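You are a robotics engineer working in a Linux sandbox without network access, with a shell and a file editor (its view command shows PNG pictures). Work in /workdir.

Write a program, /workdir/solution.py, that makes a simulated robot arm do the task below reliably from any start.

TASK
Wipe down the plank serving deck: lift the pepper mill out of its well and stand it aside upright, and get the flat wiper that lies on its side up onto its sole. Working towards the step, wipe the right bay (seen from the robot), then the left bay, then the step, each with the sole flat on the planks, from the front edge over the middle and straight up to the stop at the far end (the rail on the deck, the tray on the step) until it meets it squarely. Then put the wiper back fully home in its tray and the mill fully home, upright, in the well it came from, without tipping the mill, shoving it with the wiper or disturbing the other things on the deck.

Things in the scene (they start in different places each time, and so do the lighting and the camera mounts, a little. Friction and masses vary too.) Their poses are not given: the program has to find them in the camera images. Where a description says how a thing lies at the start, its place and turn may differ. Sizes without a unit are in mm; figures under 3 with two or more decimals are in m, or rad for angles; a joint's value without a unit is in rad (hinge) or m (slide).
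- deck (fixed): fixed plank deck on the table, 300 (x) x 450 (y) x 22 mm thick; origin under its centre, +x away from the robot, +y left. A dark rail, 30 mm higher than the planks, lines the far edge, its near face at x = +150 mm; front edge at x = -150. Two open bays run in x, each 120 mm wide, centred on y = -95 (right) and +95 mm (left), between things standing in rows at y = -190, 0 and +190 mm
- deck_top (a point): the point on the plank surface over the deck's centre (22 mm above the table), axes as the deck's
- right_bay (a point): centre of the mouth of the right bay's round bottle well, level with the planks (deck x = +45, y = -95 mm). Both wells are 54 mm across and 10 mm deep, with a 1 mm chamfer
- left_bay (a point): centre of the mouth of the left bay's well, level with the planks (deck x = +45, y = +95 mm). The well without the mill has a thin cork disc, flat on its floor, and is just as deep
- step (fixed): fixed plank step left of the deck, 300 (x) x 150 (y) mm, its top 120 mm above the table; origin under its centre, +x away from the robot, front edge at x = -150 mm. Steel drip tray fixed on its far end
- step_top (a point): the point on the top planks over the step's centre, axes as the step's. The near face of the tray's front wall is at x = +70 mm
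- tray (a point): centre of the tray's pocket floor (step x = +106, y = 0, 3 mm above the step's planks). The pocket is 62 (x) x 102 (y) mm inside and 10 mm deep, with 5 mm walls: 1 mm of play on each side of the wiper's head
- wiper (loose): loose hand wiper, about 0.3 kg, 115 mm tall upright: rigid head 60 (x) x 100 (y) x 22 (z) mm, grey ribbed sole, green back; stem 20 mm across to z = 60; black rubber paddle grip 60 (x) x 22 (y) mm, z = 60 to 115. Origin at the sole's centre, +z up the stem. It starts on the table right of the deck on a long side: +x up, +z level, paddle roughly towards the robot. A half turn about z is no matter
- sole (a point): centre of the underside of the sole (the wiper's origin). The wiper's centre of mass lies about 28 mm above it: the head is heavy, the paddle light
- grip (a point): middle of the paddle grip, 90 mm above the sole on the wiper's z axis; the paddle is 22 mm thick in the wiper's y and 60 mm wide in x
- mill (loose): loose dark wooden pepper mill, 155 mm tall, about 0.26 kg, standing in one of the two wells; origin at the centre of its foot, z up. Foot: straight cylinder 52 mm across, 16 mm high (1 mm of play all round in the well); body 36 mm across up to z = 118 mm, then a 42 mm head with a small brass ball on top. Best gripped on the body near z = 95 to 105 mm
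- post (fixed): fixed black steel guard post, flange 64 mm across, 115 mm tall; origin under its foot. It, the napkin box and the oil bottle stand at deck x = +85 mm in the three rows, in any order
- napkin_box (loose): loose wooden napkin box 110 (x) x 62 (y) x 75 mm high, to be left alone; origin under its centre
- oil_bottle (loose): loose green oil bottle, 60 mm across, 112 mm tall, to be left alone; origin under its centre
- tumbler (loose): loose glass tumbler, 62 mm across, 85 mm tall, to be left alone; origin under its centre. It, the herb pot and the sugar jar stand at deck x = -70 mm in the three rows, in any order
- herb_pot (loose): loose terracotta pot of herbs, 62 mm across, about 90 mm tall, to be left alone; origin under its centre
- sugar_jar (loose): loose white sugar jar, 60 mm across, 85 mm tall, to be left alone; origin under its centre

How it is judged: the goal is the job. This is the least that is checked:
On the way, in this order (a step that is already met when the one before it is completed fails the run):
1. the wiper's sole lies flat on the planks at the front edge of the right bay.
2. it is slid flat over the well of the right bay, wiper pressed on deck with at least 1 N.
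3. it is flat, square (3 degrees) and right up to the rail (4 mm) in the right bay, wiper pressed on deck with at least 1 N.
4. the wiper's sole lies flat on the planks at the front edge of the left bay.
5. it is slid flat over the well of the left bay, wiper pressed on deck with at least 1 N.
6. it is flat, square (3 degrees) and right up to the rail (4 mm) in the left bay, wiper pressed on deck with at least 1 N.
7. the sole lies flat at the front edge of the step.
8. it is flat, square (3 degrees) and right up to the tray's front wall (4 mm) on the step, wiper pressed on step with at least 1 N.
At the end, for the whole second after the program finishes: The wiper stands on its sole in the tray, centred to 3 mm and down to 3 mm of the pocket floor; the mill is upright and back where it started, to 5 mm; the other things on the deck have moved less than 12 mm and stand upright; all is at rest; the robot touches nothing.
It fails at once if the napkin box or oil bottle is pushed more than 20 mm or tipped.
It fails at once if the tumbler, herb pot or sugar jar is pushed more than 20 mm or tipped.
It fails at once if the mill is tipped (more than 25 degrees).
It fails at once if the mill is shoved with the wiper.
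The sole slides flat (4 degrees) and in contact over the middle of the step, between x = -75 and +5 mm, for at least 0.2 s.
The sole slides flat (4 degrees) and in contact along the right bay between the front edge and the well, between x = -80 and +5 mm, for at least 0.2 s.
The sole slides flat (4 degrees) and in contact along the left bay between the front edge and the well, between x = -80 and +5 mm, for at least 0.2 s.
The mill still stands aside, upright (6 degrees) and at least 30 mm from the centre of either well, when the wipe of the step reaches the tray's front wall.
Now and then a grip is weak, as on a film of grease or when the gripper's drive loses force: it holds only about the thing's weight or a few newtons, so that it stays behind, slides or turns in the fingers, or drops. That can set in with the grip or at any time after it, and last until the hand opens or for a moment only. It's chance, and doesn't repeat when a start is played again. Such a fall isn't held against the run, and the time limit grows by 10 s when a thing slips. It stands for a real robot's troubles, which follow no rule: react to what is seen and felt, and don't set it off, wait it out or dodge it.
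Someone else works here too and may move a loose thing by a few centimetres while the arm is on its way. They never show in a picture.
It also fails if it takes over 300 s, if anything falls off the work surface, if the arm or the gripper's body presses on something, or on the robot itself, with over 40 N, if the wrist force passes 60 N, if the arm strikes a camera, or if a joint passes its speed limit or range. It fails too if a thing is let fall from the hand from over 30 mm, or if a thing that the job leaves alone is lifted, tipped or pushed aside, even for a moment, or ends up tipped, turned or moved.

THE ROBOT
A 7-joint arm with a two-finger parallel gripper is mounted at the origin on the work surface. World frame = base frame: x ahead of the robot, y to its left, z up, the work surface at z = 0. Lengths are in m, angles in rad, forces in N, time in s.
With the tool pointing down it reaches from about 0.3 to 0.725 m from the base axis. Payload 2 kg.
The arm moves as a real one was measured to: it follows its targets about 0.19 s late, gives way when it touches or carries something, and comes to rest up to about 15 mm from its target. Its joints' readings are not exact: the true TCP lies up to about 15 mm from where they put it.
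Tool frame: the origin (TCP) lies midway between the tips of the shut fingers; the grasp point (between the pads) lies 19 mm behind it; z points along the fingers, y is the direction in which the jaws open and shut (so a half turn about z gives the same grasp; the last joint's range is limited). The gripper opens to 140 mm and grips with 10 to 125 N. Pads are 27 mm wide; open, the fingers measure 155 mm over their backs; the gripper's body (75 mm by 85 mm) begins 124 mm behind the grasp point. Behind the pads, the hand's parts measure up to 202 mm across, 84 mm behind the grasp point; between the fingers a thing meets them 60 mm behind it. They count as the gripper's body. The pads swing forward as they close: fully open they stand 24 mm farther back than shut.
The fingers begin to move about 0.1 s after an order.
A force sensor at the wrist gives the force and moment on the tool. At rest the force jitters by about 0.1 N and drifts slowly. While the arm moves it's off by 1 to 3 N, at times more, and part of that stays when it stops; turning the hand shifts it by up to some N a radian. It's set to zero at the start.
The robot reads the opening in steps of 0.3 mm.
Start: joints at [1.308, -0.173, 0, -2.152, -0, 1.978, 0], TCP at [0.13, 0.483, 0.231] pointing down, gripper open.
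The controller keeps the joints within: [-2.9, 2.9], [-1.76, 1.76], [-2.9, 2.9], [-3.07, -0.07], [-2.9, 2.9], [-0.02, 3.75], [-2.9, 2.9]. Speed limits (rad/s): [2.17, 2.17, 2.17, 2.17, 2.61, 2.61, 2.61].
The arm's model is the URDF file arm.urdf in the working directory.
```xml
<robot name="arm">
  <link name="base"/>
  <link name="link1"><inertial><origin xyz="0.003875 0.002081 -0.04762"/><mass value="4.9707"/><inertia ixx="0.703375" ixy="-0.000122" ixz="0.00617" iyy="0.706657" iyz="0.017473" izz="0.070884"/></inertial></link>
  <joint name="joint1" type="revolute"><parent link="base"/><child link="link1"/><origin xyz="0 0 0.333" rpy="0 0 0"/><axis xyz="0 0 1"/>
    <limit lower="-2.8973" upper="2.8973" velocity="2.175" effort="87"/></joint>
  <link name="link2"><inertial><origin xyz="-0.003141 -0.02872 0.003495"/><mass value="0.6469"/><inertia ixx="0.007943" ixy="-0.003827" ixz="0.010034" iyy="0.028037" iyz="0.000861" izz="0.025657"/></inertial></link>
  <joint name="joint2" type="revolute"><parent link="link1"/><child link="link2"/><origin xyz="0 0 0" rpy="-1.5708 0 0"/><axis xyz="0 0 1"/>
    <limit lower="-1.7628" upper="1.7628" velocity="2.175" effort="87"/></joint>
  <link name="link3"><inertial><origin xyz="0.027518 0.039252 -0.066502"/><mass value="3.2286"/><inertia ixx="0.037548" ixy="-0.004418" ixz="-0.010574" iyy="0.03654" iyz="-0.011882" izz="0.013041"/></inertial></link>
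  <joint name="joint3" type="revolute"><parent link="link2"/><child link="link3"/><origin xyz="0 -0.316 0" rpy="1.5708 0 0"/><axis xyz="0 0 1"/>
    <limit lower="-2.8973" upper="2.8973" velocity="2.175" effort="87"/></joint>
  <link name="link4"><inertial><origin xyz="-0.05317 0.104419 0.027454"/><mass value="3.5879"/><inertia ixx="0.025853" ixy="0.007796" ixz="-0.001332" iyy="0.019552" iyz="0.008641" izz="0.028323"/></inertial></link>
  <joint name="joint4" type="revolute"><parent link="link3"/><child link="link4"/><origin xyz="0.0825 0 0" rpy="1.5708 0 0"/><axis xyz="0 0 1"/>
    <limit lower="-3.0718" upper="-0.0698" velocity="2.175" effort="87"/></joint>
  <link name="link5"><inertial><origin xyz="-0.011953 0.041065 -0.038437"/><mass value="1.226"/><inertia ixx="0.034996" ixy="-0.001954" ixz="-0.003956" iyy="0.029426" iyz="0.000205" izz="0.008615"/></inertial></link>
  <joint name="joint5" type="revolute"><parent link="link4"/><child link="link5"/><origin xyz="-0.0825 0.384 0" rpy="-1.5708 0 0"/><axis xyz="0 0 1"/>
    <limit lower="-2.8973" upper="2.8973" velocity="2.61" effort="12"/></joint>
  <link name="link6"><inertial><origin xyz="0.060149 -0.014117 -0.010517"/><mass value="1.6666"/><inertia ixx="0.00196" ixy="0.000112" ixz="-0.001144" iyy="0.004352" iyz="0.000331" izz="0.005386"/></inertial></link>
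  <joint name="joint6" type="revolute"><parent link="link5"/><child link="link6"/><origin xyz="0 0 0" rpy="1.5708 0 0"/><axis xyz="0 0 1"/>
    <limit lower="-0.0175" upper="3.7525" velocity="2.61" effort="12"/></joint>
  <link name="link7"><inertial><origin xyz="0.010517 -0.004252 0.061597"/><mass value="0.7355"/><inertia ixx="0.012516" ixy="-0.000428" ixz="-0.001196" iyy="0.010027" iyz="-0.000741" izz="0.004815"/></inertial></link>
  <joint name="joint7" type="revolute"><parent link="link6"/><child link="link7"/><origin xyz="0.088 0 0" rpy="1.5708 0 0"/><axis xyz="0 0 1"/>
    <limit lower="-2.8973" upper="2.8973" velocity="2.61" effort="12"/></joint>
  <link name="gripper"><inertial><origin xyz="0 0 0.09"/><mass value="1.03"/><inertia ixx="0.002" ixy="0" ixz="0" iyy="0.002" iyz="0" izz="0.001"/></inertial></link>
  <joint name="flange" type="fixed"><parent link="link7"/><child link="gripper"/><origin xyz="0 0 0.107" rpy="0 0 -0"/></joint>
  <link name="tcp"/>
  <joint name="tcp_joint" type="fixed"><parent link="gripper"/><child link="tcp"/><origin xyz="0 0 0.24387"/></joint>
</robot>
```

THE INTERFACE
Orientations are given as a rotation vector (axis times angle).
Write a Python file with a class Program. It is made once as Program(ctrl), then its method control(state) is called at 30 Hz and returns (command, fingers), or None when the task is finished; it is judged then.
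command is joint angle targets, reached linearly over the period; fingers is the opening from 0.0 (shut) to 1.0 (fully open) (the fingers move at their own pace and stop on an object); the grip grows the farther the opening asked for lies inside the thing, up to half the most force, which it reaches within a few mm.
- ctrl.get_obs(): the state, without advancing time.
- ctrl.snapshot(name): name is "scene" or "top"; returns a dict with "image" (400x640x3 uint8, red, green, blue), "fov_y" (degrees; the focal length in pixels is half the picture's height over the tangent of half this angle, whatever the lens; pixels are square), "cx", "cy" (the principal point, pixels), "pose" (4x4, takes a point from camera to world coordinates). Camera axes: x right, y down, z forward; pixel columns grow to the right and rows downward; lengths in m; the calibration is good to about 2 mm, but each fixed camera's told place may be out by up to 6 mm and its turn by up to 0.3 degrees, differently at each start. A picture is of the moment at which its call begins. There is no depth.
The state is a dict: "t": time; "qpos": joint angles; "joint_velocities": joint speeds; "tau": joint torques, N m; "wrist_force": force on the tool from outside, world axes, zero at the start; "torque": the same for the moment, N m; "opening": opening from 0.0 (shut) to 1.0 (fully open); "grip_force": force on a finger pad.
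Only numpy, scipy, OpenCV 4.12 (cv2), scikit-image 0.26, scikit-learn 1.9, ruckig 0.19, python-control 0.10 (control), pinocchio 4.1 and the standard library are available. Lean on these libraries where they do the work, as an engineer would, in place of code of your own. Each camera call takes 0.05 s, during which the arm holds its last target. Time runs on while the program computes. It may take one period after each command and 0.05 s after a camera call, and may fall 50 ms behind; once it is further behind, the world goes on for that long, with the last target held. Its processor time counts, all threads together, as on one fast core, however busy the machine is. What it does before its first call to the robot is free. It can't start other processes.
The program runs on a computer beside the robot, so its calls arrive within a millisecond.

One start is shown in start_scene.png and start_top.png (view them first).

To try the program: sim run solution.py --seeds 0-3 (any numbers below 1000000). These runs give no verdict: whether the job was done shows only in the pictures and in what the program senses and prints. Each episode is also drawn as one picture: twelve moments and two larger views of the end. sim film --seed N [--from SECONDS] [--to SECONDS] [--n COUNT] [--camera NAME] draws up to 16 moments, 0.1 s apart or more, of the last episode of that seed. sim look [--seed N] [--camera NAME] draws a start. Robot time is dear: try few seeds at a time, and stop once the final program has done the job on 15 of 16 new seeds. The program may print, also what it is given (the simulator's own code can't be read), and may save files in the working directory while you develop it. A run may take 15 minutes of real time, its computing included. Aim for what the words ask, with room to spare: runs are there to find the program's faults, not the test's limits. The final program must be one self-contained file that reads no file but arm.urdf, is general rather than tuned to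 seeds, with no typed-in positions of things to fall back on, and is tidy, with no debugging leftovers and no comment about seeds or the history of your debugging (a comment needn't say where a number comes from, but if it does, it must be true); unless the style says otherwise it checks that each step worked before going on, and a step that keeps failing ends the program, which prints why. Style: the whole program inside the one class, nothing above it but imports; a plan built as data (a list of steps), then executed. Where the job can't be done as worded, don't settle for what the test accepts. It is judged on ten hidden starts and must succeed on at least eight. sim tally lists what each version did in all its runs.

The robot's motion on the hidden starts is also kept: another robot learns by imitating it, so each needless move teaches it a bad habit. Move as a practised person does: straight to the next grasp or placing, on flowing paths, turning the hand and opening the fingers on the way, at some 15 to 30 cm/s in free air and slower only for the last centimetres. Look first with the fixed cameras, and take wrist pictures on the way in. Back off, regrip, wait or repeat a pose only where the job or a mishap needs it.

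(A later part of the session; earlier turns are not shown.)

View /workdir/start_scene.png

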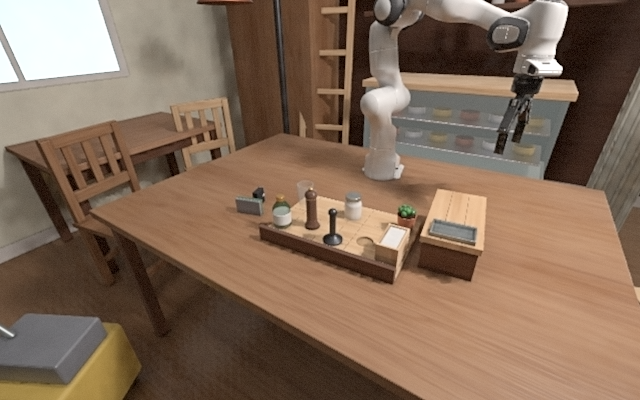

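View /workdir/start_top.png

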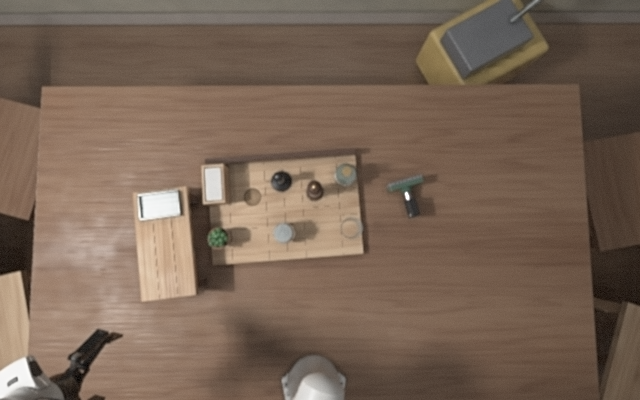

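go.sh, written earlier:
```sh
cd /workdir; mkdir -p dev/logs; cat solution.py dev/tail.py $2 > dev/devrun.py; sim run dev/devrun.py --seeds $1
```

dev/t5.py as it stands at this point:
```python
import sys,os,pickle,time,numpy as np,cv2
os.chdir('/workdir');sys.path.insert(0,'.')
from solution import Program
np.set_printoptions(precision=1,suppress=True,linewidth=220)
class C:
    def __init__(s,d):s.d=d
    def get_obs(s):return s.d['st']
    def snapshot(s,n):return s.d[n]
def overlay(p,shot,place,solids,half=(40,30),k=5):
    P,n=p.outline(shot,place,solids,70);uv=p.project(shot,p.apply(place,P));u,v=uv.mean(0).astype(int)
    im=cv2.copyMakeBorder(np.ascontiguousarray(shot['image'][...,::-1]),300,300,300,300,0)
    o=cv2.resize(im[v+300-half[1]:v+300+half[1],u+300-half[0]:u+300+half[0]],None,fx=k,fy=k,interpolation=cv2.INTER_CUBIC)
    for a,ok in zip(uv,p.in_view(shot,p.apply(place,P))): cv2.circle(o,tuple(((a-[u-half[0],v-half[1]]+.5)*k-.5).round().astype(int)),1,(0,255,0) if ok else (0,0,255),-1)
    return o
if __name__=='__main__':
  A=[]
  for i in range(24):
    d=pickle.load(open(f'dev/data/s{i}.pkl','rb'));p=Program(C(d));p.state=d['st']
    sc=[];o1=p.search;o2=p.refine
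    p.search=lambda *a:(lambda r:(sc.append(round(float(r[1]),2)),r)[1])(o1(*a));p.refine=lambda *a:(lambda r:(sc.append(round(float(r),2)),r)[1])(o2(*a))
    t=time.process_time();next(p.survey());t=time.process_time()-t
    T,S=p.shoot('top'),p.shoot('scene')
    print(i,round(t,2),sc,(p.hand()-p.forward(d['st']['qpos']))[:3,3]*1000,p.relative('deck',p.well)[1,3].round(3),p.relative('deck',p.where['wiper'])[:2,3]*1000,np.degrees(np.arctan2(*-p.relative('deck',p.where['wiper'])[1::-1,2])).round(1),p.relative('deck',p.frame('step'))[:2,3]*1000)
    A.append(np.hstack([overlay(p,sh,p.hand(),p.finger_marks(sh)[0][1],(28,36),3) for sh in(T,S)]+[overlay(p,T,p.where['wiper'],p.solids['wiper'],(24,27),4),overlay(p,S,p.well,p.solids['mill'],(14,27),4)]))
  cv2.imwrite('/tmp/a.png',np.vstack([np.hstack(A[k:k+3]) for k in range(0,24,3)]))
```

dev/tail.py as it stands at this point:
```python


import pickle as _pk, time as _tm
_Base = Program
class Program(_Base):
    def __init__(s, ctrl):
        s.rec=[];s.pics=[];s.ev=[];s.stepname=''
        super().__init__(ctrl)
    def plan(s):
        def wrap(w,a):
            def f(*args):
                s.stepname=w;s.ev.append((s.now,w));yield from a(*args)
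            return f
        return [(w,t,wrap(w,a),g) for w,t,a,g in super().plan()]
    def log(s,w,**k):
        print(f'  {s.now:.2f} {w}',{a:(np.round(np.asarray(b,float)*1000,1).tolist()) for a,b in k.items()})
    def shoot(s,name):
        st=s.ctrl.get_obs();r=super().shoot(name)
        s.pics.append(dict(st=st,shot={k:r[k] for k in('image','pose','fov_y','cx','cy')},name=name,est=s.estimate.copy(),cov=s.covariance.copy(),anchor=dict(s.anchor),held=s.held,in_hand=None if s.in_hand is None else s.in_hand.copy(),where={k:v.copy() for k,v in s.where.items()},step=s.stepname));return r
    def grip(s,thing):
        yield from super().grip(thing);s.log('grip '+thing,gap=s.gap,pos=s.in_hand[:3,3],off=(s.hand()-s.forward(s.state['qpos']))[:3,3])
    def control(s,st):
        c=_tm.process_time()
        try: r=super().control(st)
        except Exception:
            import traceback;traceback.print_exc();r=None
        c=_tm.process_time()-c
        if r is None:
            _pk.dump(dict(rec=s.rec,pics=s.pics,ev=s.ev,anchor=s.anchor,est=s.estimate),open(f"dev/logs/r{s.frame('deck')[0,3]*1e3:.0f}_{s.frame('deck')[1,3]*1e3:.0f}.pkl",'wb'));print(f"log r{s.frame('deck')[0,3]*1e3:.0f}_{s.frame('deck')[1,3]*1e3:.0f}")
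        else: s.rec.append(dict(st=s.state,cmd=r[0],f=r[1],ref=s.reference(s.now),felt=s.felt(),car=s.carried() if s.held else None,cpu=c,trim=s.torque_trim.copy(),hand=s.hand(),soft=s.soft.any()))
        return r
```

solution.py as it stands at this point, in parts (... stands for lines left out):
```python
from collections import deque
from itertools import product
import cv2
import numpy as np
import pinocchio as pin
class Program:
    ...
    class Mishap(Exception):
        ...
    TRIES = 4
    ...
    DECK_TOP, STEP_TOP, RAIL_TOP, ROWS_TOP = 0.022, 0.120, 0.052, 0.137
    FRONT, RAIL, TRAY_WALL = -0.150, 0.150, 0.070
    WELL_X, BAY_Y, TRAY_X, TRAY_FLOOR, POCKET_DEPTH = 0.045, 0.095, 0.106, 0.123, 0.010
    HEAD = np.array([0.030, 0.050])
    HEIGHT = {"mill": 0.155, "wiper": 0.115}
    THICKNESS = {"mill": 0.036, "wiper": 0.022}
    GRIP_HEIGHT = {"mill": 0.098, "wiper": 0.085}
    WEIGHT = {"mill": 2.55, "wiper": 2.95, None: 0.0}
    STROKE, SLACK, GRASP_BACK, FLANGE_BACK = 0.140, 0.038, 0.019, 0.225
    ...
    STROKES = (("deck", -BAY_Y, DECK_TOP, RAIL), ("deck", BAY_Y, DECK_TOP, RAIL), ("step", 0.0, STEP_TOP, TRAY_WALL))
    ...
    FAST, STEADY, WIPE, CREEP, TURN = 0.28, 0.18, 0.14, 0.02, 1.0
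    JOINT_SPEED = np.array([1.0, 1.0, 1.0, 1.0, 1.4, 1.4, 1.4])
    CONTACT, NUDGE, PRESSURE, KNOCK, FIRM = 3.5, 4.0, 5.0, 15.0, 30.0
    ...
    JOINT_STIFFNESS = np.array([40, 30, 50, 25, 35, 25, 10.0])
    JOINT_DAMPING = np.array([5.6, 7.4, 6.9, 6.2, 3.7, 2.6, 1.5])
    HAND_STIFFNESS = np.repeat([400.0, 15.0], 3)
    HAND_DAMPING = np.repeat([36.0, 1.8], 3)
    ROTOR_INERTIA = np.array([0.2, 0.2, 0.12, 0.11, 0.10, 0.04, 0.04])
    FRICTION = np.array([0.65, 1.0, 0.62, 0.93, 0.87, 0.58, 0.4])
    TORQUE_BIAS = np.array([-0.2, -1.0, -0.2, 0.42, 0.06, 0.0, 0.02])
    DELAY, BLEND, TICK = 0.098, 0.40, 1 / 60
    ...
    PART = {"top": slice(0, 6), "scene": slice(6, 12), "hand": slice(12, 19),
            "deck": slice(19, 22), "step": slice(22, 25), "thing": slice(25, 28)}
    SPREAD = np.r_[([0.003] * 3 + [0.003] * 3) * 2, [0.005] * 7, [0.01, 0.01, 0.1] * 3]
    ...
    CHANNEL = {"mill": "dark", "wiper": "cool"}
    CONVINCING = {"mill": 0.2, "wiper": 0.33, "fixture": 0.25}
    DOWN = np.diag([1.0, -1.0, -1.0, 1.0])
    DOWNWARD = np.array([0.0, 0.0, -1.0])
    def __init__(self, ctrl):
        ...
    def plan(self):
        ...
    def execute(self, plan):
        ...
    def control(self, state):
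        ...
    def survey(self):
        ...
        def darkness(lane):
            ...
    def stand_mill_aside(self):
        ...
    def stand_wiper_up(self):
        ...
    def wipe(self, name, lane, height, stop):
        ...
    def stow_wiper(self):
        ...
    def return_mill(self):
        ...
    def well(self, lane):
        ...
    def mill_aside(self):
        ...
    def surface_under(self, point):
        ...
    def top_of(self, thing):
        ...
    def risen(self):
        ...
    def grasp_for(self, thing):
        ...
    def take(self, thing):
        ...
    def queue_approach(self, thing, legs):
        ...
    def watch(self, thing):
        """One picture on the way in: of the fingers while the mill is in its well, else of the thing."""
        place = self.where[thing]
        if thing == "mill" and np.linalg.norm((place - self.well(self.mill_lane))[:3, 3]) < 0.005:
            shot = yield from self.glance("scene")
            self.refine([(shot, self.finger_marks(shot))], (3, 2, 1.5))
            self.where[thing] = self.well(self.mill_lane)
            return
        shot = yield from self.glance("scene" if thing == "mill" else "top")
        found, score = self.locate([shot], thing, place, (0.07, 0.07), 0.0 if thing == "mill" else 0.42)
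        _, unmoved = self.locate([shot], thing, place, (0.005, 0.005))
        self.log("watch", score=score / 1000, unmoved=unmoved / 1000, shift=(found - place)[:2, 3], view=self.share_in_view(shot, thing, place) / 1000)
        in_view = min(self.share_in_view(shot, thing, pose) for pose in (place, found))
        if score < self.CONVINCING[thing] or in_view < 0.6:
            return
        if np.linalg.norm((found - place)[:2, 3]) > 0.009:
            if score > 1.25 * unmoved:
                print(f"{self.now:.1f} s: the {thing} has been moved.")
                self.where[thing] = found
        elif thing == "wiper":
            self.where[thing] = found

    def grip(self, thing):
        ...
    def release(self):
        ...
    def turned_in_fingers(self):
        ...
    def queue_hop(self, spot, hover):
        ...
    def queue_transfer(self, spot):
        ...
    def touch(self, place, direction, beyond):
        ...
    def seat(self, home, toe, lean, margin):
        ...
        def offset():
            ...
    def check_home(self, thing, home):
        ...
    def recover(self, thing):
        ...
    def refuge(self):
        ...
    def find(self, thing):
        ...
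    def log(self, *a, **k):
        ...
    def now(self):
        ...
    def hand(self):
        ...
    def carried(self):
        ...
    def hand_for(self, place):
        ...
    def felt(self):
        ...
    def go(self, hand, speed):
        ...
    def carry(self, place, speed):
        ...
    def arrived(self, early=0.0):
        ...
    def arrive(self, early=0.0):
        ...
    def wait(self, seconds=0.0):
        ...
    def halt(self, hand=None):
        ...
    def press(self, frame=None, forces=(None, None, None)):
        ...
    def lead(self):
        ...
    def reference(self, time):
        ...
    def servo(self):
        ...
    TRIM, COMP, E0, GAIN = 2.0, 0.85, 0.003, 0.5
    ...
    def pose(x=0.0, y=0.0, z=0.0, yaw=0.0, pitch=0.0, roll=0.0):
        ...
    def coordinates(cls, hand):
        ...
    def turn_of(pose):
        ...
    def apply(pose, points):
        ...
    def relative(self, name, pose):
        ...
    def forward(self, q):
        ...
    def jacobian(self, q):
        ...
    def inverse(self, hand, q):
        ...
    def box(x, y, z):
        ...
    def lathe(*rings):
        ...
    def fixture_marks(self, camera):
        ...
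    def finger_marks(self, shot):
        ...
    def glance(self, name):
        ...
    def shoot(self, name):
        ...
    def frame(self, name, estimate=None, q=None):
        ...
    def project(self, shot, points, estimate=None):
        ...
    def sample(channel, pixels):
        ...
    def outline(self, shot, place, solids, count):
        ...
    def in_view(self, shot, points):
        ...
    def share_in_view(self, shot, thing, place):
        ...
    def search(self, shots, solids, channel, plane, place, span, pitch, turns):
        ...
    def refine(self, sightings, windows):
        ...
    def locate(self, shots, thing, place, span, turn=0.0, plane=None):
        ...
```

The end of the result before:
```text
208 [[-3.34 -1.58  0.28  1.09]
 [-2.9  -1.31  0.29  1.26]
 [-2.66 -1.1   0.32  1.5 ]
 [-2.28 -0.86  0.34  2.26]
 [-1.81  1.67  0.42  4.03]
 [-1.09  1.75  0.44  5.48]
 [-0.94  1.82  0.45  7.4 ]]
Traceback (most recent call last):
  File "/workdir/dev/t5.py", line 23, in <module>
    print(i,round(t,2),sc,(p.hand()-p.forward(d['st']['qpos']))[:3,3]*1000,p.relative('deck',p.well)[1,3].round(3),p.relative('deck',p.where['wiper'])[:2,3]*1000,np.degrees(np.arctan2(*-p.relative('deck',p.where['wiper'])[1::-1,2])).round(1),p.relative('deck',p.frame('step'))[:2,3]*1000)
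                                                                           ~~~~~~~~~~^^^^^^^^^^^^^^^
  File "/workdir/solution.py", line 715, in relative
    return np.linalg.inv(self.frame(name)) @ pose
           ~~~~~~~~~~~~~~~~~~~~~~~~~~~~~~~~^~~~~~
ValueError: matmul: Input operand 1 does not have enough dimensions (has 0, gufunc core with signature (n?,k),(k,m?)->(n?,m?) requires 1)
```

```bash
cd /workdir; sed -i 's/if score > 1.25 \* unmoved/if score > 1.1 * unmoved/' solution.py; sed -i "s/p.relative('deck',p.well)\[1,3\].round(3)/p.mill_lane/; s/overlay(p,S,p.well,/overlay(p,S,p.where['mill'],/; s/p.state=d\['st'\]$/p.state=d['st']/" dev/t5.py; python dev/t5.py | cut -c1-90; sed -i 's/(np.asarray(b,float)\*1000,1)/(np.asarray(b,float)*1000,2 if a in("score","unmoved","view","a","b") else 1)/' dev/tail.py; bash dev/go.sh 2-7
```

```text
0 0.28 [0.68, 0.76, 0.96, 0.88, 0.51, 0.79] [-5.6 -0.4 -4.2] 0.095 [  42.5 -357.6] -4.5 [-
1 0.27 [0.54, 0.66, 0.88, 0.88, 0.46, 0.85] [-2.9 -1.6 -4. ] 0.095 [  70.4 -344.1] 3.0 [-4
2 0.29 [0.59, 0.54, 0.89, 0.84, 0.42, 0.72] [-3.7 -1.6 -4.6] -0.095 [  71.8 -355.6] 6.0 [-
3 0.27 [0.57, 0.6, 0.91, 0.78, 0.4, 0.71] [-3.6 -2.9 -6.1] 0.095 [  57.1 -349.5] 0.7 [-75.
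4 0.28 [0.59, 0.58, 0.95, 0.93, 0.46, 0.86] [-2.9 -2.  -4.9] -0.095 [  88.3 -366.5] 12.0 [
5 0.25 [0.58, 0.54, 0.86, 0.82, 0.43, 0.68] [-4.2 -1.5 -3.6] -0.095 [  68.8 -350.4] 0.3 [-
6 0.26 [0.49, 0.41, 0.76, 0.87, 0.38, 0.8] [-4.8 -2.7 -5.1] 0.095 [  98.9 -369.3] 3.2 [-31
7 0.26 [0.6, 0.71, 0.88, 0.77, 0.42, 0.87] [-5.3 -2.2 -5.1] -0.095 [  62.7 -379.5] -2.1 [-
8 0.26 [0.55, 0.48, 0.92, 0.85, 0.43, 0.79] [-3.1 -0.7 -4. ] 0.095 [  48.1 -340.8] 0.3 [-4
9 0.28 [0.6, 0.53, 0.88, 0.78, 0.42, 0.84] [-3.  -2.3 -5. ] 0.095 [  68.3 -350.7] -4.8 [-3
10 0.27 [0.58, 0.58, 0.92, 0.86, 0.44, 0.82] [-4.1 -1.2 -4.6] 0.095 [  46.2 -369.3] 10.4 [
11 0.27 [0.51, 0.64, 0.91, 0.85, 0.48, 0.82] [-6.5 -2.5 -5.2] 0.095 [  81.  -371.1] -0.4 [
12 0.25 [0.58, 0.6, 0.93, 0.85, 0.53, 0.85] [-5.2 -0.9 -4.8] 0.095 [  41.  -341.4] 9.5 [-6
13 0.25 [0.55, 0.52, 0.89, 0.88, 0.42, 0.8] [-5.2 -1.2 -4.9] -0.095 [  83.8 -366.4] 19.6 [
14 0.26 [0.62, 0.63, 0.92, 0.96, 0.41, 0.8] [-6.4 -1.  -4.1] 0.095 [  84.9 -373.6] 13.4 [-
15 0.27 [0.74, 0.79, 0.93, 0.93, 0.48, 0.83] [-5.1 -1.3 -3.6] -0.095 [  94.1 -343.1] 10.4 
16 0.25 [0.57, 0.54, 0.93, 0.93, 0.44, 0.81] [-6.2 -0.8 -4.3] -0.095 [  52.7 -378.3] 6.8 [
17 0.27 [0.51, 0.45, 0.88, 0.93, 0.37, 0.79] [-5.3 -0.8 -3.7] 0.095 [  71.3 -367.7] 6.6 [-
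18 0.26 [0.62, 0.65, 0.87, 0.95, 0.46, 0.78] [-4.  -0.9 -4.3] 0.095 [  89.8 -372.6] 14.0 [
seed 2: ran (70.44 s, 0.31 s of it while the program computed)
  peaks (forces smoothed over 0.04 s; joint_speed as a share of its limit): {'wrist_N': 8.58, 'joint_speed': 0.57}
  printed:
      4.42 grip mill {'gap': 34.4, 'pos': [-20.1, 0.0, 96.5], 'off': [-5.9, 5.3, -5.9]}
      6.83 touch {'short': 1.5}
      7.74 watch {'score': 0.42, 'unmoved': 0.41, 'shift': [-0.0, -2.4], 'view': 1.0}
      8.22 watch {'score': 0.26, 'unmoved': 0.25, 'shift': [0.7, 0.4], 'view': 0.32}
      8.71 watch {'score': 0.15, 'unmoved': 0.12, 'shift': [2.0, 24.4], 'view': 0.13}
      9.19 watch {'score': 0.4, 'unmoved': 0.39, 'shift': [-0.0, -0.6], 'view': 1.0}
      10.49 grip wiper {'gap': 20.8, 'pos': [68.0, -0.0, 50.6], 'off': [-0.6, 8.6, -4.7]}
      12.71 inhand {'a': 0.56, 'b': 0.58, 'shift': [-0.7, 0.1, 2.4]}
      14.04 touch {'short': -2.7}
      16.24 grip wiper {'gap': 20.5, 'pos': [-4.6, 0.0, 87.1], 'off': [-6.2, 4.2, -4.9]}
      17.88 stroke {'median': 4.9, 'low': 2.2}
      18.88 touch {'short': 1.5}
      21.88 touch {'short': 0.6}
      23.51 stroke {'median': 5.1, 'low': 1.3}
      24.68 touch {'short': -0.9}
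      27.61 touch {'short': 0.7}
      28.68 stroke {'median': 5.2, 'low': 3.5}
      29.84 touch {'short': -1.7}
      31.68 rim {'off': [-3.0, -4.4, 10.9]}
      32.11 in {'off': [1.0, 0.6, 5.8]}
      32.88 home {'off': [-0.4, -0.4, 1.0]}
      33.12 check {'score': 0.62, 'shift': [2.1, 0.3]}
      33.81 watch {'score': 0.39, 'unmoved': 0.39, 'shift': [-2.3, 1.9], 'view': 1.0}
      34.29 watch {'score': 0.41, 'unmoved': 0.41, 'shift': [-2.0, 1.9], 'view': 1.0}
      34.77 watch {'score': 0.43, 'unmoved': 0.43, 'shift': [-2.6, 1.4], 'view': 1.0}
      35.26 watch {'score': 0.44, 'unmoved': 0.44, 'shift': [-2.7, 1.8], 'view': 1.0}
      36.52 grip mill {'gap': 34.8, 'pos': [-19.8, 0.0, 96.4], 'off': [-5.2, 6.5, -6.6]}
      39.02 rim {'off': [4.4, -0.3, 7.9]}
      39.33 in {'off': [-0.9, 0.2, 5.6]}
      40.06 home {'off': [-1.3, -0.0, -1.3]}
      41.21 check {'score': 0.65, 'shift': [2.5, 10.2]}
    41.2 s, trying to put the mill in its well: the mill does not look fully home.
      43.64 find {'score': [0.63, 0.16], 'pos': [43.5, -93.8, 22.0], 'up': 1.0}
      46.61 grip mill {'gap': 34.4, 'pos': [-19.7, -0.0, 96.2], 'off': [-5.1, 7.1, -5.6]}
      48.27 rim {'off': [6.9, 0.2, 9.4]}
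      48.64 in {'off': [-2.1, 0.5, 5.6]}
      49.38 home {'off': [-1.6, 0.5, 0.1]}
      50.52 check {'score': 0.64, 'shift': [1.6, 10.2]}
    50.5 s, trying to put the mill in its well: the mill does not look fully home.
      52.92 find {'score': [0.63, 0.15], 'pos': [43.4, -94.1, 22.0], 'up': 1.0}
      55.89 grip mill {'gap': 34.4, 'pos': [-19.8, -0.0, 96.2], 'off': [-5.1, 6.9, -5.6]}
      57.49 rim {'off': [9.0, 0.2, 9.6]}
      57.89 in {'off': [-1.8, 0.5, 5.9]}
      58.62 home {'off': [-1.8, 0.3, 0.1]}
      59.77 check {'score': 0.65, 'shift': [1.8, 10.3]}
    59.8 s, trying to put the mill in its well: the mill does not look fully home.
      62.17 find {'score': [0.62, 0.15], 'pos': [43.2, -94.2, 22.0], 'up': 1.0}
      65.14 grip mill {'gap': 34.4, 'pos': [-19.8, -0.0, 96.2], 'off': [-5.0, 7.1, -5.5]}
      66.74 rim {'off': [11.1, 0.2, 9.9]}
      67.17 in {'off': [-1.7, 0.7, 5.9]}
      67.91 home {'off': [-1.8, 0.5, 0.2]}
      69.06 check {'score': 0.64, 'shift': [2.3, 10.5]}
    69.1 s, trying to put the mill in its well: the mill does not look fully home.
    Stopped: could not put the mill in its well in 4 tries.
    log r532_25
seed 3: ran (69.63 s, 0.28 s of it while the program computed)
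  peaks (forces smoothed over 0.04 s; joint_speed as a share of its limit): {'wrist_N': 8.84, 'joint_speed': 0.54}
  printed:
      4.00 grip mill {'gap': 34.4, 'pos': [-19.9, -0.0, 96.4], 'off': [-6.2, 2.6, -6.4]}
      6.53 touch {'short': 1.1}
      7.48 watch {'score': 0.37, 'unmoved': 0.37, 'shift': [0.1, -0.5], 'view': 1.0}
      7.97 watch {'score': 0.39, 'unmoved': 0.38, 'shift': [-0.6, -1.0], 'view': 1.0}
      8.45 watch {'score': 0.26, 'unmoved': 0.26, 'shift': [-1.4, 1.9], 'view': 0.47}
      8.93 watch {'score': 0.24, 'unmoved': 0.24, 'shift': [1.8, -0.1], 'view': 0.55}
      9.42 watch {'score': 0.35, 'unmoved': 0.34, 'shift': [0.0, 1.1], 'view': 1.0}
      10.72 grip wiper {'gap': 20.8, 'pos': [67.9, -0.0, 50.4], 'off': [-1.4, 7.5, -6.0]}
      12.83 inhand {'a': 0.53, 'b': 0.57, 'shift': [-3.3, -0.1, 1.8]}
      14.17 touch {'short': -3.0}
      16.23 grip wiper {'gap': 20.5, 'pos': [-1.5, 0.0, 87.2], 'off': [-4.9, 4.4, -5.2]}
      17.90 stroke {'median': 4.9, 'low': 3.7}
      18.97 touch {'short': 1.3}
      22.00 touch {'short': -0.9}
      23.63 stroke {'median': 5.0, 'low': 3.5}
      24.80 touch {'short': -1.1}
      27.77 touch {'short': 0.1}
      28.87 stroke {'median': 4.8, 'low': 3.3}
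      30.00 touch {'short': -1.7}
      31.87 rim {'off': [-2.7, -4.5, 10.4]}
      32.27 in {'off': [1.1, -0.5, 6.0]}
      33.00 home {'off': [-0.5, -1.5, 0.5]}
      33.25 check {'score': 0.54, 'shift': [2.0, -1.0]}
      33.93 watch {'score': 0.42, 'unmoved': 0.42, 'shift': [-3.9, 1.3], 'view': 1.0}
      34.42 watch {'score': 0.42, 'unmoved': 0.42, 'shift': [-3.8, 1.2], 'view': 1.0}
      34.90 watch {'score': 0.43, 'unmoved': 0.43, 'shift': [-3.6, 1.7], 'view': 1.0}
      36.10 grip mill {'gap': 34.4, 'pos': [-19.6, 0.0, 96.5], 'off': [-5.8, 4.0, -7.5]}
      38.60 rim {'off': [4.6, 0.8, 8.2]}
      38.90 in {'off': [-0.8, -0.1, 6.2]}
      39.67 home {'off': [-1.5, -0.2, -0.9]}
      40.82 check {'score': 0.69, 'shift': [1.1, 10.0]}
    40.8 s, trying to put the mill in its well: the mill does not look fully home.
      43.18 find {'score': [0.55, 0.09], 'pos': [43.7, 95.4, 22.0], 'up': 1.0}
      46.08 grip mill {'gap': 34.4, 'pos': [-19.8, 0.0, 96.3], 'off': [-6.0, 3.5, -6.4]}
      47.68 rim {'off': [7.3, 0.6, 9.6]}
      48.05 in {'off': [-2.5, 0.7, 5.6]}
      48.78 home {'off': [-1.9, 0.2, 0.2]}
      49.93 check {'score': 0.68, 'shift': [1.3, 10.5]}
    49.9 s, trying to put the mill in its well: the mill does not look fully home.
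      52.30 find {'score': [0.55, 0.09], 'pos': [43.4, 95.7, 22.0], 'up': 1.0}
      55.20 grip mill {'gap': 34.4, 'pos': [-19.8, 0.0, 96.3], 'off': [-5.9, 3.6, -6.4]}
      56.80 rim {'off': [9.4, 0.5, 9.8]}
      57.20 in {'off': [-2.0, 0.5, 6.0]}
      57.97 home {'off': [-2.3, 0.1, 0.2]}
      59.12 check {'score': 0.69, 'shift': [1.1, 10.5]}
    59.1 s, trying to put the mill in its well: the mill does not look fully home.
      61.48 find {'score': [0.55, 0.09], 'pos': [43.3, 95.5, 22.0], 'up': 1.0}
      64.38 grip mill {'gap': 34.4, 'pos': [-19.8, 0.0, 96.3], 'off': [-5.8, 3.7, -6.4]}
      65.95 rim {'off': [11.4, 0.5, 10.1]}
      66.42 in {'off': [-2.5, 0.8, 5.6]}
      67.15 home {'off': [-1.2, 0.3, 0.2]}
      68.30 check {'score': 0.68, 'shift': [1.5, 10.6]}
    68.3 s, trying to put the mill in its well: the mill does not look fully home.
    Stopped: could not put the mill in its well in 4 tries.
    log r501_-30
seed 4: ran (43.07 s, 0.37 s of it while the program computed)
  peaks (forces smoothed over 0.04 s; joint_speed as a share of its limit): {'wrist_N': 9.33, 'joint_speed': 0.54}
  printed:
      4.67 grip mill {'gap': 34.8, 'pos': [-19.9, -0.0, 96.2], 'off': [-4.3, 5.3, -5.0]}
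      7.21 touch {'short': 1.5}
      8.19 watch {'score': 0.39, 'unmoved': 0.39, 'shift': [2.3, -3.1], 'view': 1.0}
      8.71 watch {'score': 0.15, 'unmoved': 0.14, 'shift': [0.6, 0.7], 'view': 0.08}
      9.19 watch {'score': 0.15, 'unmoved': 0.15, 'shift': [1.0, 1.2], 'view': 0.3}
      9.71 watch {'score': 0.36, 'unmoved': 0.36, 'shift': [-0.3, 1.4], 'view': 1.0}
      10.91 grip wiper {'gap': 20.8, 'pos': [68.4, -0.0, 50.6], 'off': [0.9, 7.8, -3.9]}
      13.06 inhand {'a': 0.53, 'b': 0.53, 'shift': [2.7, -0.2, -1.2]}
      14.09 touch {'short': 5.0}
      16.39 grip wiper {'gap': 20.8, 'pos': [-6.5, 0.0, 86.9], 'off': [-4.6, 4.4, -4.1]}
      18.02 stroke {'median': 4.9, 'low': 3.9}
      19.02 touch {'short': 2.8}
      22.06 touch {'short': 0.2}
      23.69 stroke {'median': 5.2, 'low': 4.3}
      24.82 touch {'short': -0.0}
      27.76 touch {'short': 0.4}
      28.82 stroke {'median': 5.3, 'low': 4.3}
      29.99 touch {'short': -1.4}
      31.82 rim {'off': [-2.5, -3.9, 11.4]}
      32.26 in {'off': [0.8, -0.0, 5.8]}
      33.06 home {'off': [-0.6, -0.7, 1.1]}
      33.31 check {'score': 0.48, 'shift': [0.1, 0.6]}
      33.96 watch {'score': 0.32, 'unmoved': 0.32, 'shift': [-1.1, -0.2], 'view': 1.0}
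      34.44 watch {'score': 0.32, 'unmoved': 0.32, 'shift': [-1.0, -0.1], 'view': 1.0}
      34.92 watch {'score': 0.32, 'unmoved': 0.32, 'shift': [-1.3, -0.4], 'view': 1.0}
      35.41 watch {'score': 0.33, 'unmoved': 0.33, 'shift': [-1.5, -0.6], 'view': 1.0}
      36.67 grip mill {'gap': 34.8, 'pos': [-19.6, 0.0, 96.4], 'off': [-3.9, 6.0, -5.6]}
      39.51 rim {'off': [5.0, 0.2, 7.5]}
      39.77 in {'off': [1.1, 0.7, 5.7]}
      40.54 home {'off': [-1.0, 0.6, -1.4]}
      41.69 check {'score': 0.47, 'shift': [1.9, -2.3]}
    Done after 41.7 s.
    log r549_-43
seed 5: ran (70.1 s, 0.4 s of it while the program computed)
  peaks (forces smoothed over 0.04 s; joint_speed as a share of its limit): {'wrist_N': 9.27, 'joint_speed': 0.58}
  printed:
      4.27 grip mill {'gap': 34.4, 'pos': [-20.0, -0.0, 96.3], 'off': [-5.4, 3.0, -5.2]}
      6.77 touch {'short': 1.5}
      7.68 watch {'score': 0.39, 'unmoved': 0.38, 'shift': [0.9, -2.0], 'view': 1.0}
      8.17 watch {'score': 0.27, 'unmoved': 0.27, 'shift': [0.8, 0.7], 'view': 0.41}
      8.65 watch {'score': 0.18, 'unmoved': 0.18, 'shift': [1.4, -0.0], 'view': 0.23}
      9.13 watch {'score': 0.41, 'unmoved': 0.41, 'shift': [0.4, 0.5], 'view': 1.0}
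      10.43 grip wiper {'gap': 20.8, 'pos': [68.0, -0.0, 50.6], 'off': [-1.6, 6.7, -4.2]}
      12.65 inhand {'a': 0.54, 'b': 0.55, 'shift': [-1.6, 0.1, 4.5]}
      13.92 touch {'short': -1.6}
      16.02 grip wiper {'gap': 20.5, 'pos': [-2.3, 0.0, 87.1], 'off': [-5.6, 2.2, -4.2]}
      17.65 stroke {'median': 5.0, 'low': 2.9}
      18.68 touch {'short': 2.1}
      21.72 touch {'short': 0.3}
      23.35 stroke {'median': 5.1, 'low': 4.5}
      24.48 touch {'short': -0.5}
      27.45 touch {'short': 0.6}
      28.55 stroke {'median': 4.9, 'low': 4.4}
      29.68 touch {'short': -1.0}
      31.65 rim {'off': [-3.1, -3.7, 10.9]}
      32.05 in {'off': [1.0, 0.0, 5.9]}
      32.82 home {'off': [-0.7, -1.1, 0.8]}
      33.07 check {'score': 0.6, 'shift': [0.1, 1.3]}
      33.72 watch {'score': 0.43, 'unmoved': 0.43, 'shift': [-1.6, -0.0], 'view': 1.0}
      34.20 watch {'score': 0.43, 'unmoved': 0.43, 'shift': [-1.6, -0.0], 'view': 1.0}
      34.68 watch {'score': 0.43, 'unmoved': 0.43, 'shift': [-1.5, 0.0], 'view': 1.0}
      35.17 watch {'score': 0.42, 'unmoved': 0.42, 'shift': [-1.5, 0.1], 'view': 1.0}
      36.43 grip mill {'gap': 34.8, 'pos': [-19.6, 0.0, 96.4], 'off': [-5.0, 4.0, -5.8]}
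      38.93 rim {'off': [4.2, 0.0, 7.7]}
      39.20 in {'off': [1.0, -0.0, 6.4]}
      39.97 home {'off': [-1.5, -0.7, -1.3]}
      41.12 check {'score': 0.67, 'shift': [0.9, 10.7]}
    41.1 s, trying to put the mill in its well: the mill does not look fully home.
      43.48 find {'score': [0.7, 0.15], 'pos': [44.2, -95.2, 22.0], 'up': 1.0}
      46.38 grip mill {'gap': 34.4, 'pos': [-19.8, 0.0, 96.3], 'off': [-5.2, 4.1, -5.3]}
      47.98 rim {'off': [7.4, 0.4, 9.4]}
      48.35 in {'off': [-2.4, 0.4, 5.8]}
      49.08 home {'off': [-2.9, -0.2, 0.3]}
      50.23 check {'score': 0.67, 'shift': [1.1, 11.0]}
    50.2 s, trying to put the mill in its well: the mill does not look fully home.
      52.60 find {'score': [0.68, 0.15], 'pos': [43.4, -94.8, 22.0], 'up': 1.0}
      55.50 grip mill {'gap': 34.4, 'pos': [-19.8, 0.0, 96.3], 'off': [-5.2, 4.3, -5.3]}
      57.13 rim {'off': [9.5, 0.4, 9.6]}
      57.53 in {'off': [-2.0, 0.5, 5.6]}
      58.30 home {'off': [-2.3, -0.1, 0.3]}
      59.45 check {'score': 0.67, 'shift': [1.5, 11.1]}
    59.5 s, trying to put the mill in its well: the mill does not look fully home.
      61.82 find {'score': [0.69, 0.15], 'pos': [43.5, -94.9, 22.0], 'up': 1.0}
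      64.72 grip mill {'gap': 34.4, 'pos': [-19.8, 0.0, 96.3], 'off': [-5.2, 4.5, -5.4]}
      66.35 rim {'off': [11.6, 0.5, 9.8]}
      66.78 in {'off': [-1.7, 0.6, 6.0]}
      67.52 home {'off': [-2.0, 0.1, 0.2]}
      68.67 check {'score': 0.67, 'shift': [1.0, 11.0]}
    68.7 s, trying to put the mill in its well: the mill does not look fully home.
    Stopped: could not put the mill in its well in 4 tries.
    log r511_81
seed 6: ran (41.54 s, 0.31 s of it while the program computed)
  peaks (forces smoothed over 0.04 s; joint_speed as a share of its limit): {'wrist_N': 9.49, 'joint_speed': 0.54}
  printed:
      3.98 grip mill {'gap': 34.4, 'pos': [-20.0, 0.0, 96.6], 'off': [-5.4, 3.4, -5.0]}
      6.38 touch {'short': 1.3}
      7.29 watch {'score': 0.4, 'unmoved': 0.4, 'shift': [0.0, 0.2], 'view': 1.0}
      7.78 watch {'score': 0.41, 'unmoved': 0.42, 'shift': [0.4, -0.7], 'view': 1.0}
      8.26 watch {'score': 0.19, 'unmoved': 0.19, 'shift': [0.3, 0.9], 'view': 0.5}
      8.74 watch {'score': 0.27, 'unmoved': 0.27, 'shift': [-0.3, 0.7], 'view': 0.66}
      9.22 watch {'score': 0.37, 'unmoved': 0.38, 'shift': [-0.7, 0.5], 'view': 1.0}
      10.53 grip wiper {'gap': 20.8, 'pos': [68.1, -0.0, 50.5], 'off': [1.5, 8.1, -4.7]}
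      12.57 inhand {'a': 0.48, 'b': 0.48, 'shift': [1.1, -0.0, 5.1]}
      13.91 touch {'short': -3.1}
      15.78 grip wiper {'gap': 20.5, 'pos': [5.1, 0.0, 86.7], 'off': [-3.6, 5.0, -3.9]}
      17.44 stroke {'median': 5.0, 'low': 3.1}
      18.34 touch {'short': 4.2}
      21.38 touch {'short': -0.2}
      23.01 stroke {'median': 5.1, 'low': 4.2}
      24.21 touch {'short': -1.4}
      27.14 touch {'short': 0.2}
      28.24 stroke {'median': 5.2, 'low': 4.6}
      29.41 touch {'short': -1.8}
      31.34 rim {'off': [-2.9, -3.8, 10.1]}
      31.77 in {'off': [1.2, -0.8, 5.7]}
      32.54 home {'off': [-0.6, -1.9, 0.7]}
      32.79 check {'score': 0.42, 'shift': [2.7, 2.7]}
      33.48 watch {'score': 0.33, 'unmoved': 0.33, 'shift': [-0.1, 1.2], 'view': 1.0}
      33.96 watch {'score': 0.33, 'unmoved': 0.33, 'shift': [-0.3, 1.0], 'view': 1.0}
      34.44 watch {'score': 0.33, 'unmoved': 0.33, 'shift': [-0.6, 1.4], 'view': 1.0}
      35.54 grip mill {'gap': 34.8, 'pos': [-19.7, 0.0, 96.1], 'off': [-5.2, 5.1, -5.8]}
      38.01 rim {'off': [4.5, 0.2, 8.1]}
      38.34 in {'off': [-2.7, -0.3, 5.3]}
      39.04 home {'off': [-1.9, 0.1, -1.0]}
      40.19 check {'score': 0.6, 'shift': [1.8, -2.6]}
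    Done after 40.2 s.
    log r439_-82
seed 7: ran (51.02 s, 0.32 s of it while the program computed)
  peaks (forces smoothed over 0.04 s; joint_speed as a share of its limit): {'wrist_N': 8.64, 'joint_speed': 0.54}
  printed:
      4.26 grip mill {'gap': 34.4, 'pos': [-20.4, -0.0, 96.7], 'off': [-5.0, 4.6, -5.4]}
      6.66 touch {'short': 1.2}
      7.61 watch {'score': 0.41, 'unmoved': 0.41, 'shift': [1.0, -0.5], 'view': 1.0}
      8.09 watch {'score': 0.22, 'unmoved': 0.21, 'shift': [0.2, -0.1], 'view': 0.21}
      8.57 watch {'score': 0.25, 'unmoved': 0.25, 'shift': [-0.4, -0.6], 'view': 0.45}
      9.06 watch {'score': 0.39, 'unmoved': 0.39, 'shift': [-0.1, -0.9], 'view': 1.0}
      10.32 grip wiper {'gap': 20.8, 'pos': [68.2, -0.0, 50.4], 'off': [-0.2, 7.4, -4.6]}
      12.61 inhand {'a': 0.52, 'b': 0.52, 'shift': [-4.4, 0.2, 2.4]}
      13.97 touch {'short': -3.0}
      15.88 grip wiper {'gap': 20.5, 'pos': [4.3, 0.0, 86.6], 'off': [-5.1, 3.6, -4.2]}
      17.54 stroke {'median': 5.0, 'low': 2.6}
      18.57 touch {'short': 1.6}
      21.61 touch {'short': 0.1}
      23.24 stroke {'median': 5.2, 'low': 4.3}
      24.41 touch {'short': -0.8}
      27.34 touch {'short': 0.4}
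      28.44 stroke {'median': 5.3, 'low': 4.4}
      29.61 touch {'short': -1.6}
      31.18 rim {'off': [-2.8, -5.4, 10.8]}
      31.61 in {'off': [1.0, -0.2, 5.9]}
      32.38 home {'off': [-0.9, -1.2, 0.7]}
      32.62 check {'score': 0.48, 'shift': [0.5, -0.2]}
      33.31 watch {'score': 0.36, 'unmoved': 0.36, 'shift': [-1.4, 1.1], 'view': 1.0}
      33.79 watch {'score': 0.37, 'unmoved': 0.37, 'shift': [-1.6, 0.8], 'view': 1.0}
      34.27 watch {'score': 0.4, 'unmoved': 0.4, 'shift': [-1.7, 0.7], 'view': 1.0}
      34.76 watch {'score': 0.4, 'unmoved': 0.4, 'shift': [-1.5, 0.7], 'view': 1.0}
      36.06 grip mill {'gap': 34.4, 'pos': [-19.9, 0.0, 96.3], 'off': [-4.7, 6.0, -6.2]}
      38.56 rim {'off': [4.7, -0.3, 8.0]}
      38.86 in {'off': [-0.7, -0.1, 6.1]}
      39.62 home {'off': [-1.3, -0.2, -1.0]}
      40.77 check {'score': 0.61, 'shift': [3.1, 10.8]}
    40.8 s, trying to put the mill in its well: the mill does not look fully home.
      43.04 find {'score': [0.63, 0.14], 'pos': [43.9, -93.2, 22.0], 'up': 1.0}
      45.84 grip mill {'gap': 34.4, 'pos': [-19.8, -0.0, 96.4], 'off': [-5.1, 4.6, -5.7]}
      47.41 rim {'off': [7.7, -0.4, 9.5]}
      47.77 in {'off': [-2.8, 0.1, 6.0]}
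      48.51 home {'off': [-3.3, -0.4, 0.3]}
      49.66 check {'score': 0.61, 'shift': [3.8, 0.8]}
    Done after 49.7 s.
    log r449_24
seed 2 drawn, picture: /workdir/pics/film_36_2.png
seed 3 drawn, picture: /workdir/pics/film_36_3.png
seed 4 drawn, picture: /workdir/pics/film_36_4.png
seed 5 drawn, picture: /workdir/pics/film_36_5.png
seed 6 drawn, picture: /workdir/pics/film_36_6.png
seed 7 drawn, picture: /workdir/pics/film_36_7.png
6 run
Traceback (most recent call last):
  File "/workdir/dev/t5.py", line 21, in <module>
    t=time.process_time();next(p.survey());t=time.process_time()-t
                          ~~~~^^^^^^^^^^^^
  File "/workdir/solution.py", line 178, in survey
    raise self.Mishap("the wiper is not in sight")
solution.Program.Mishap: the wiper is not in sight
```

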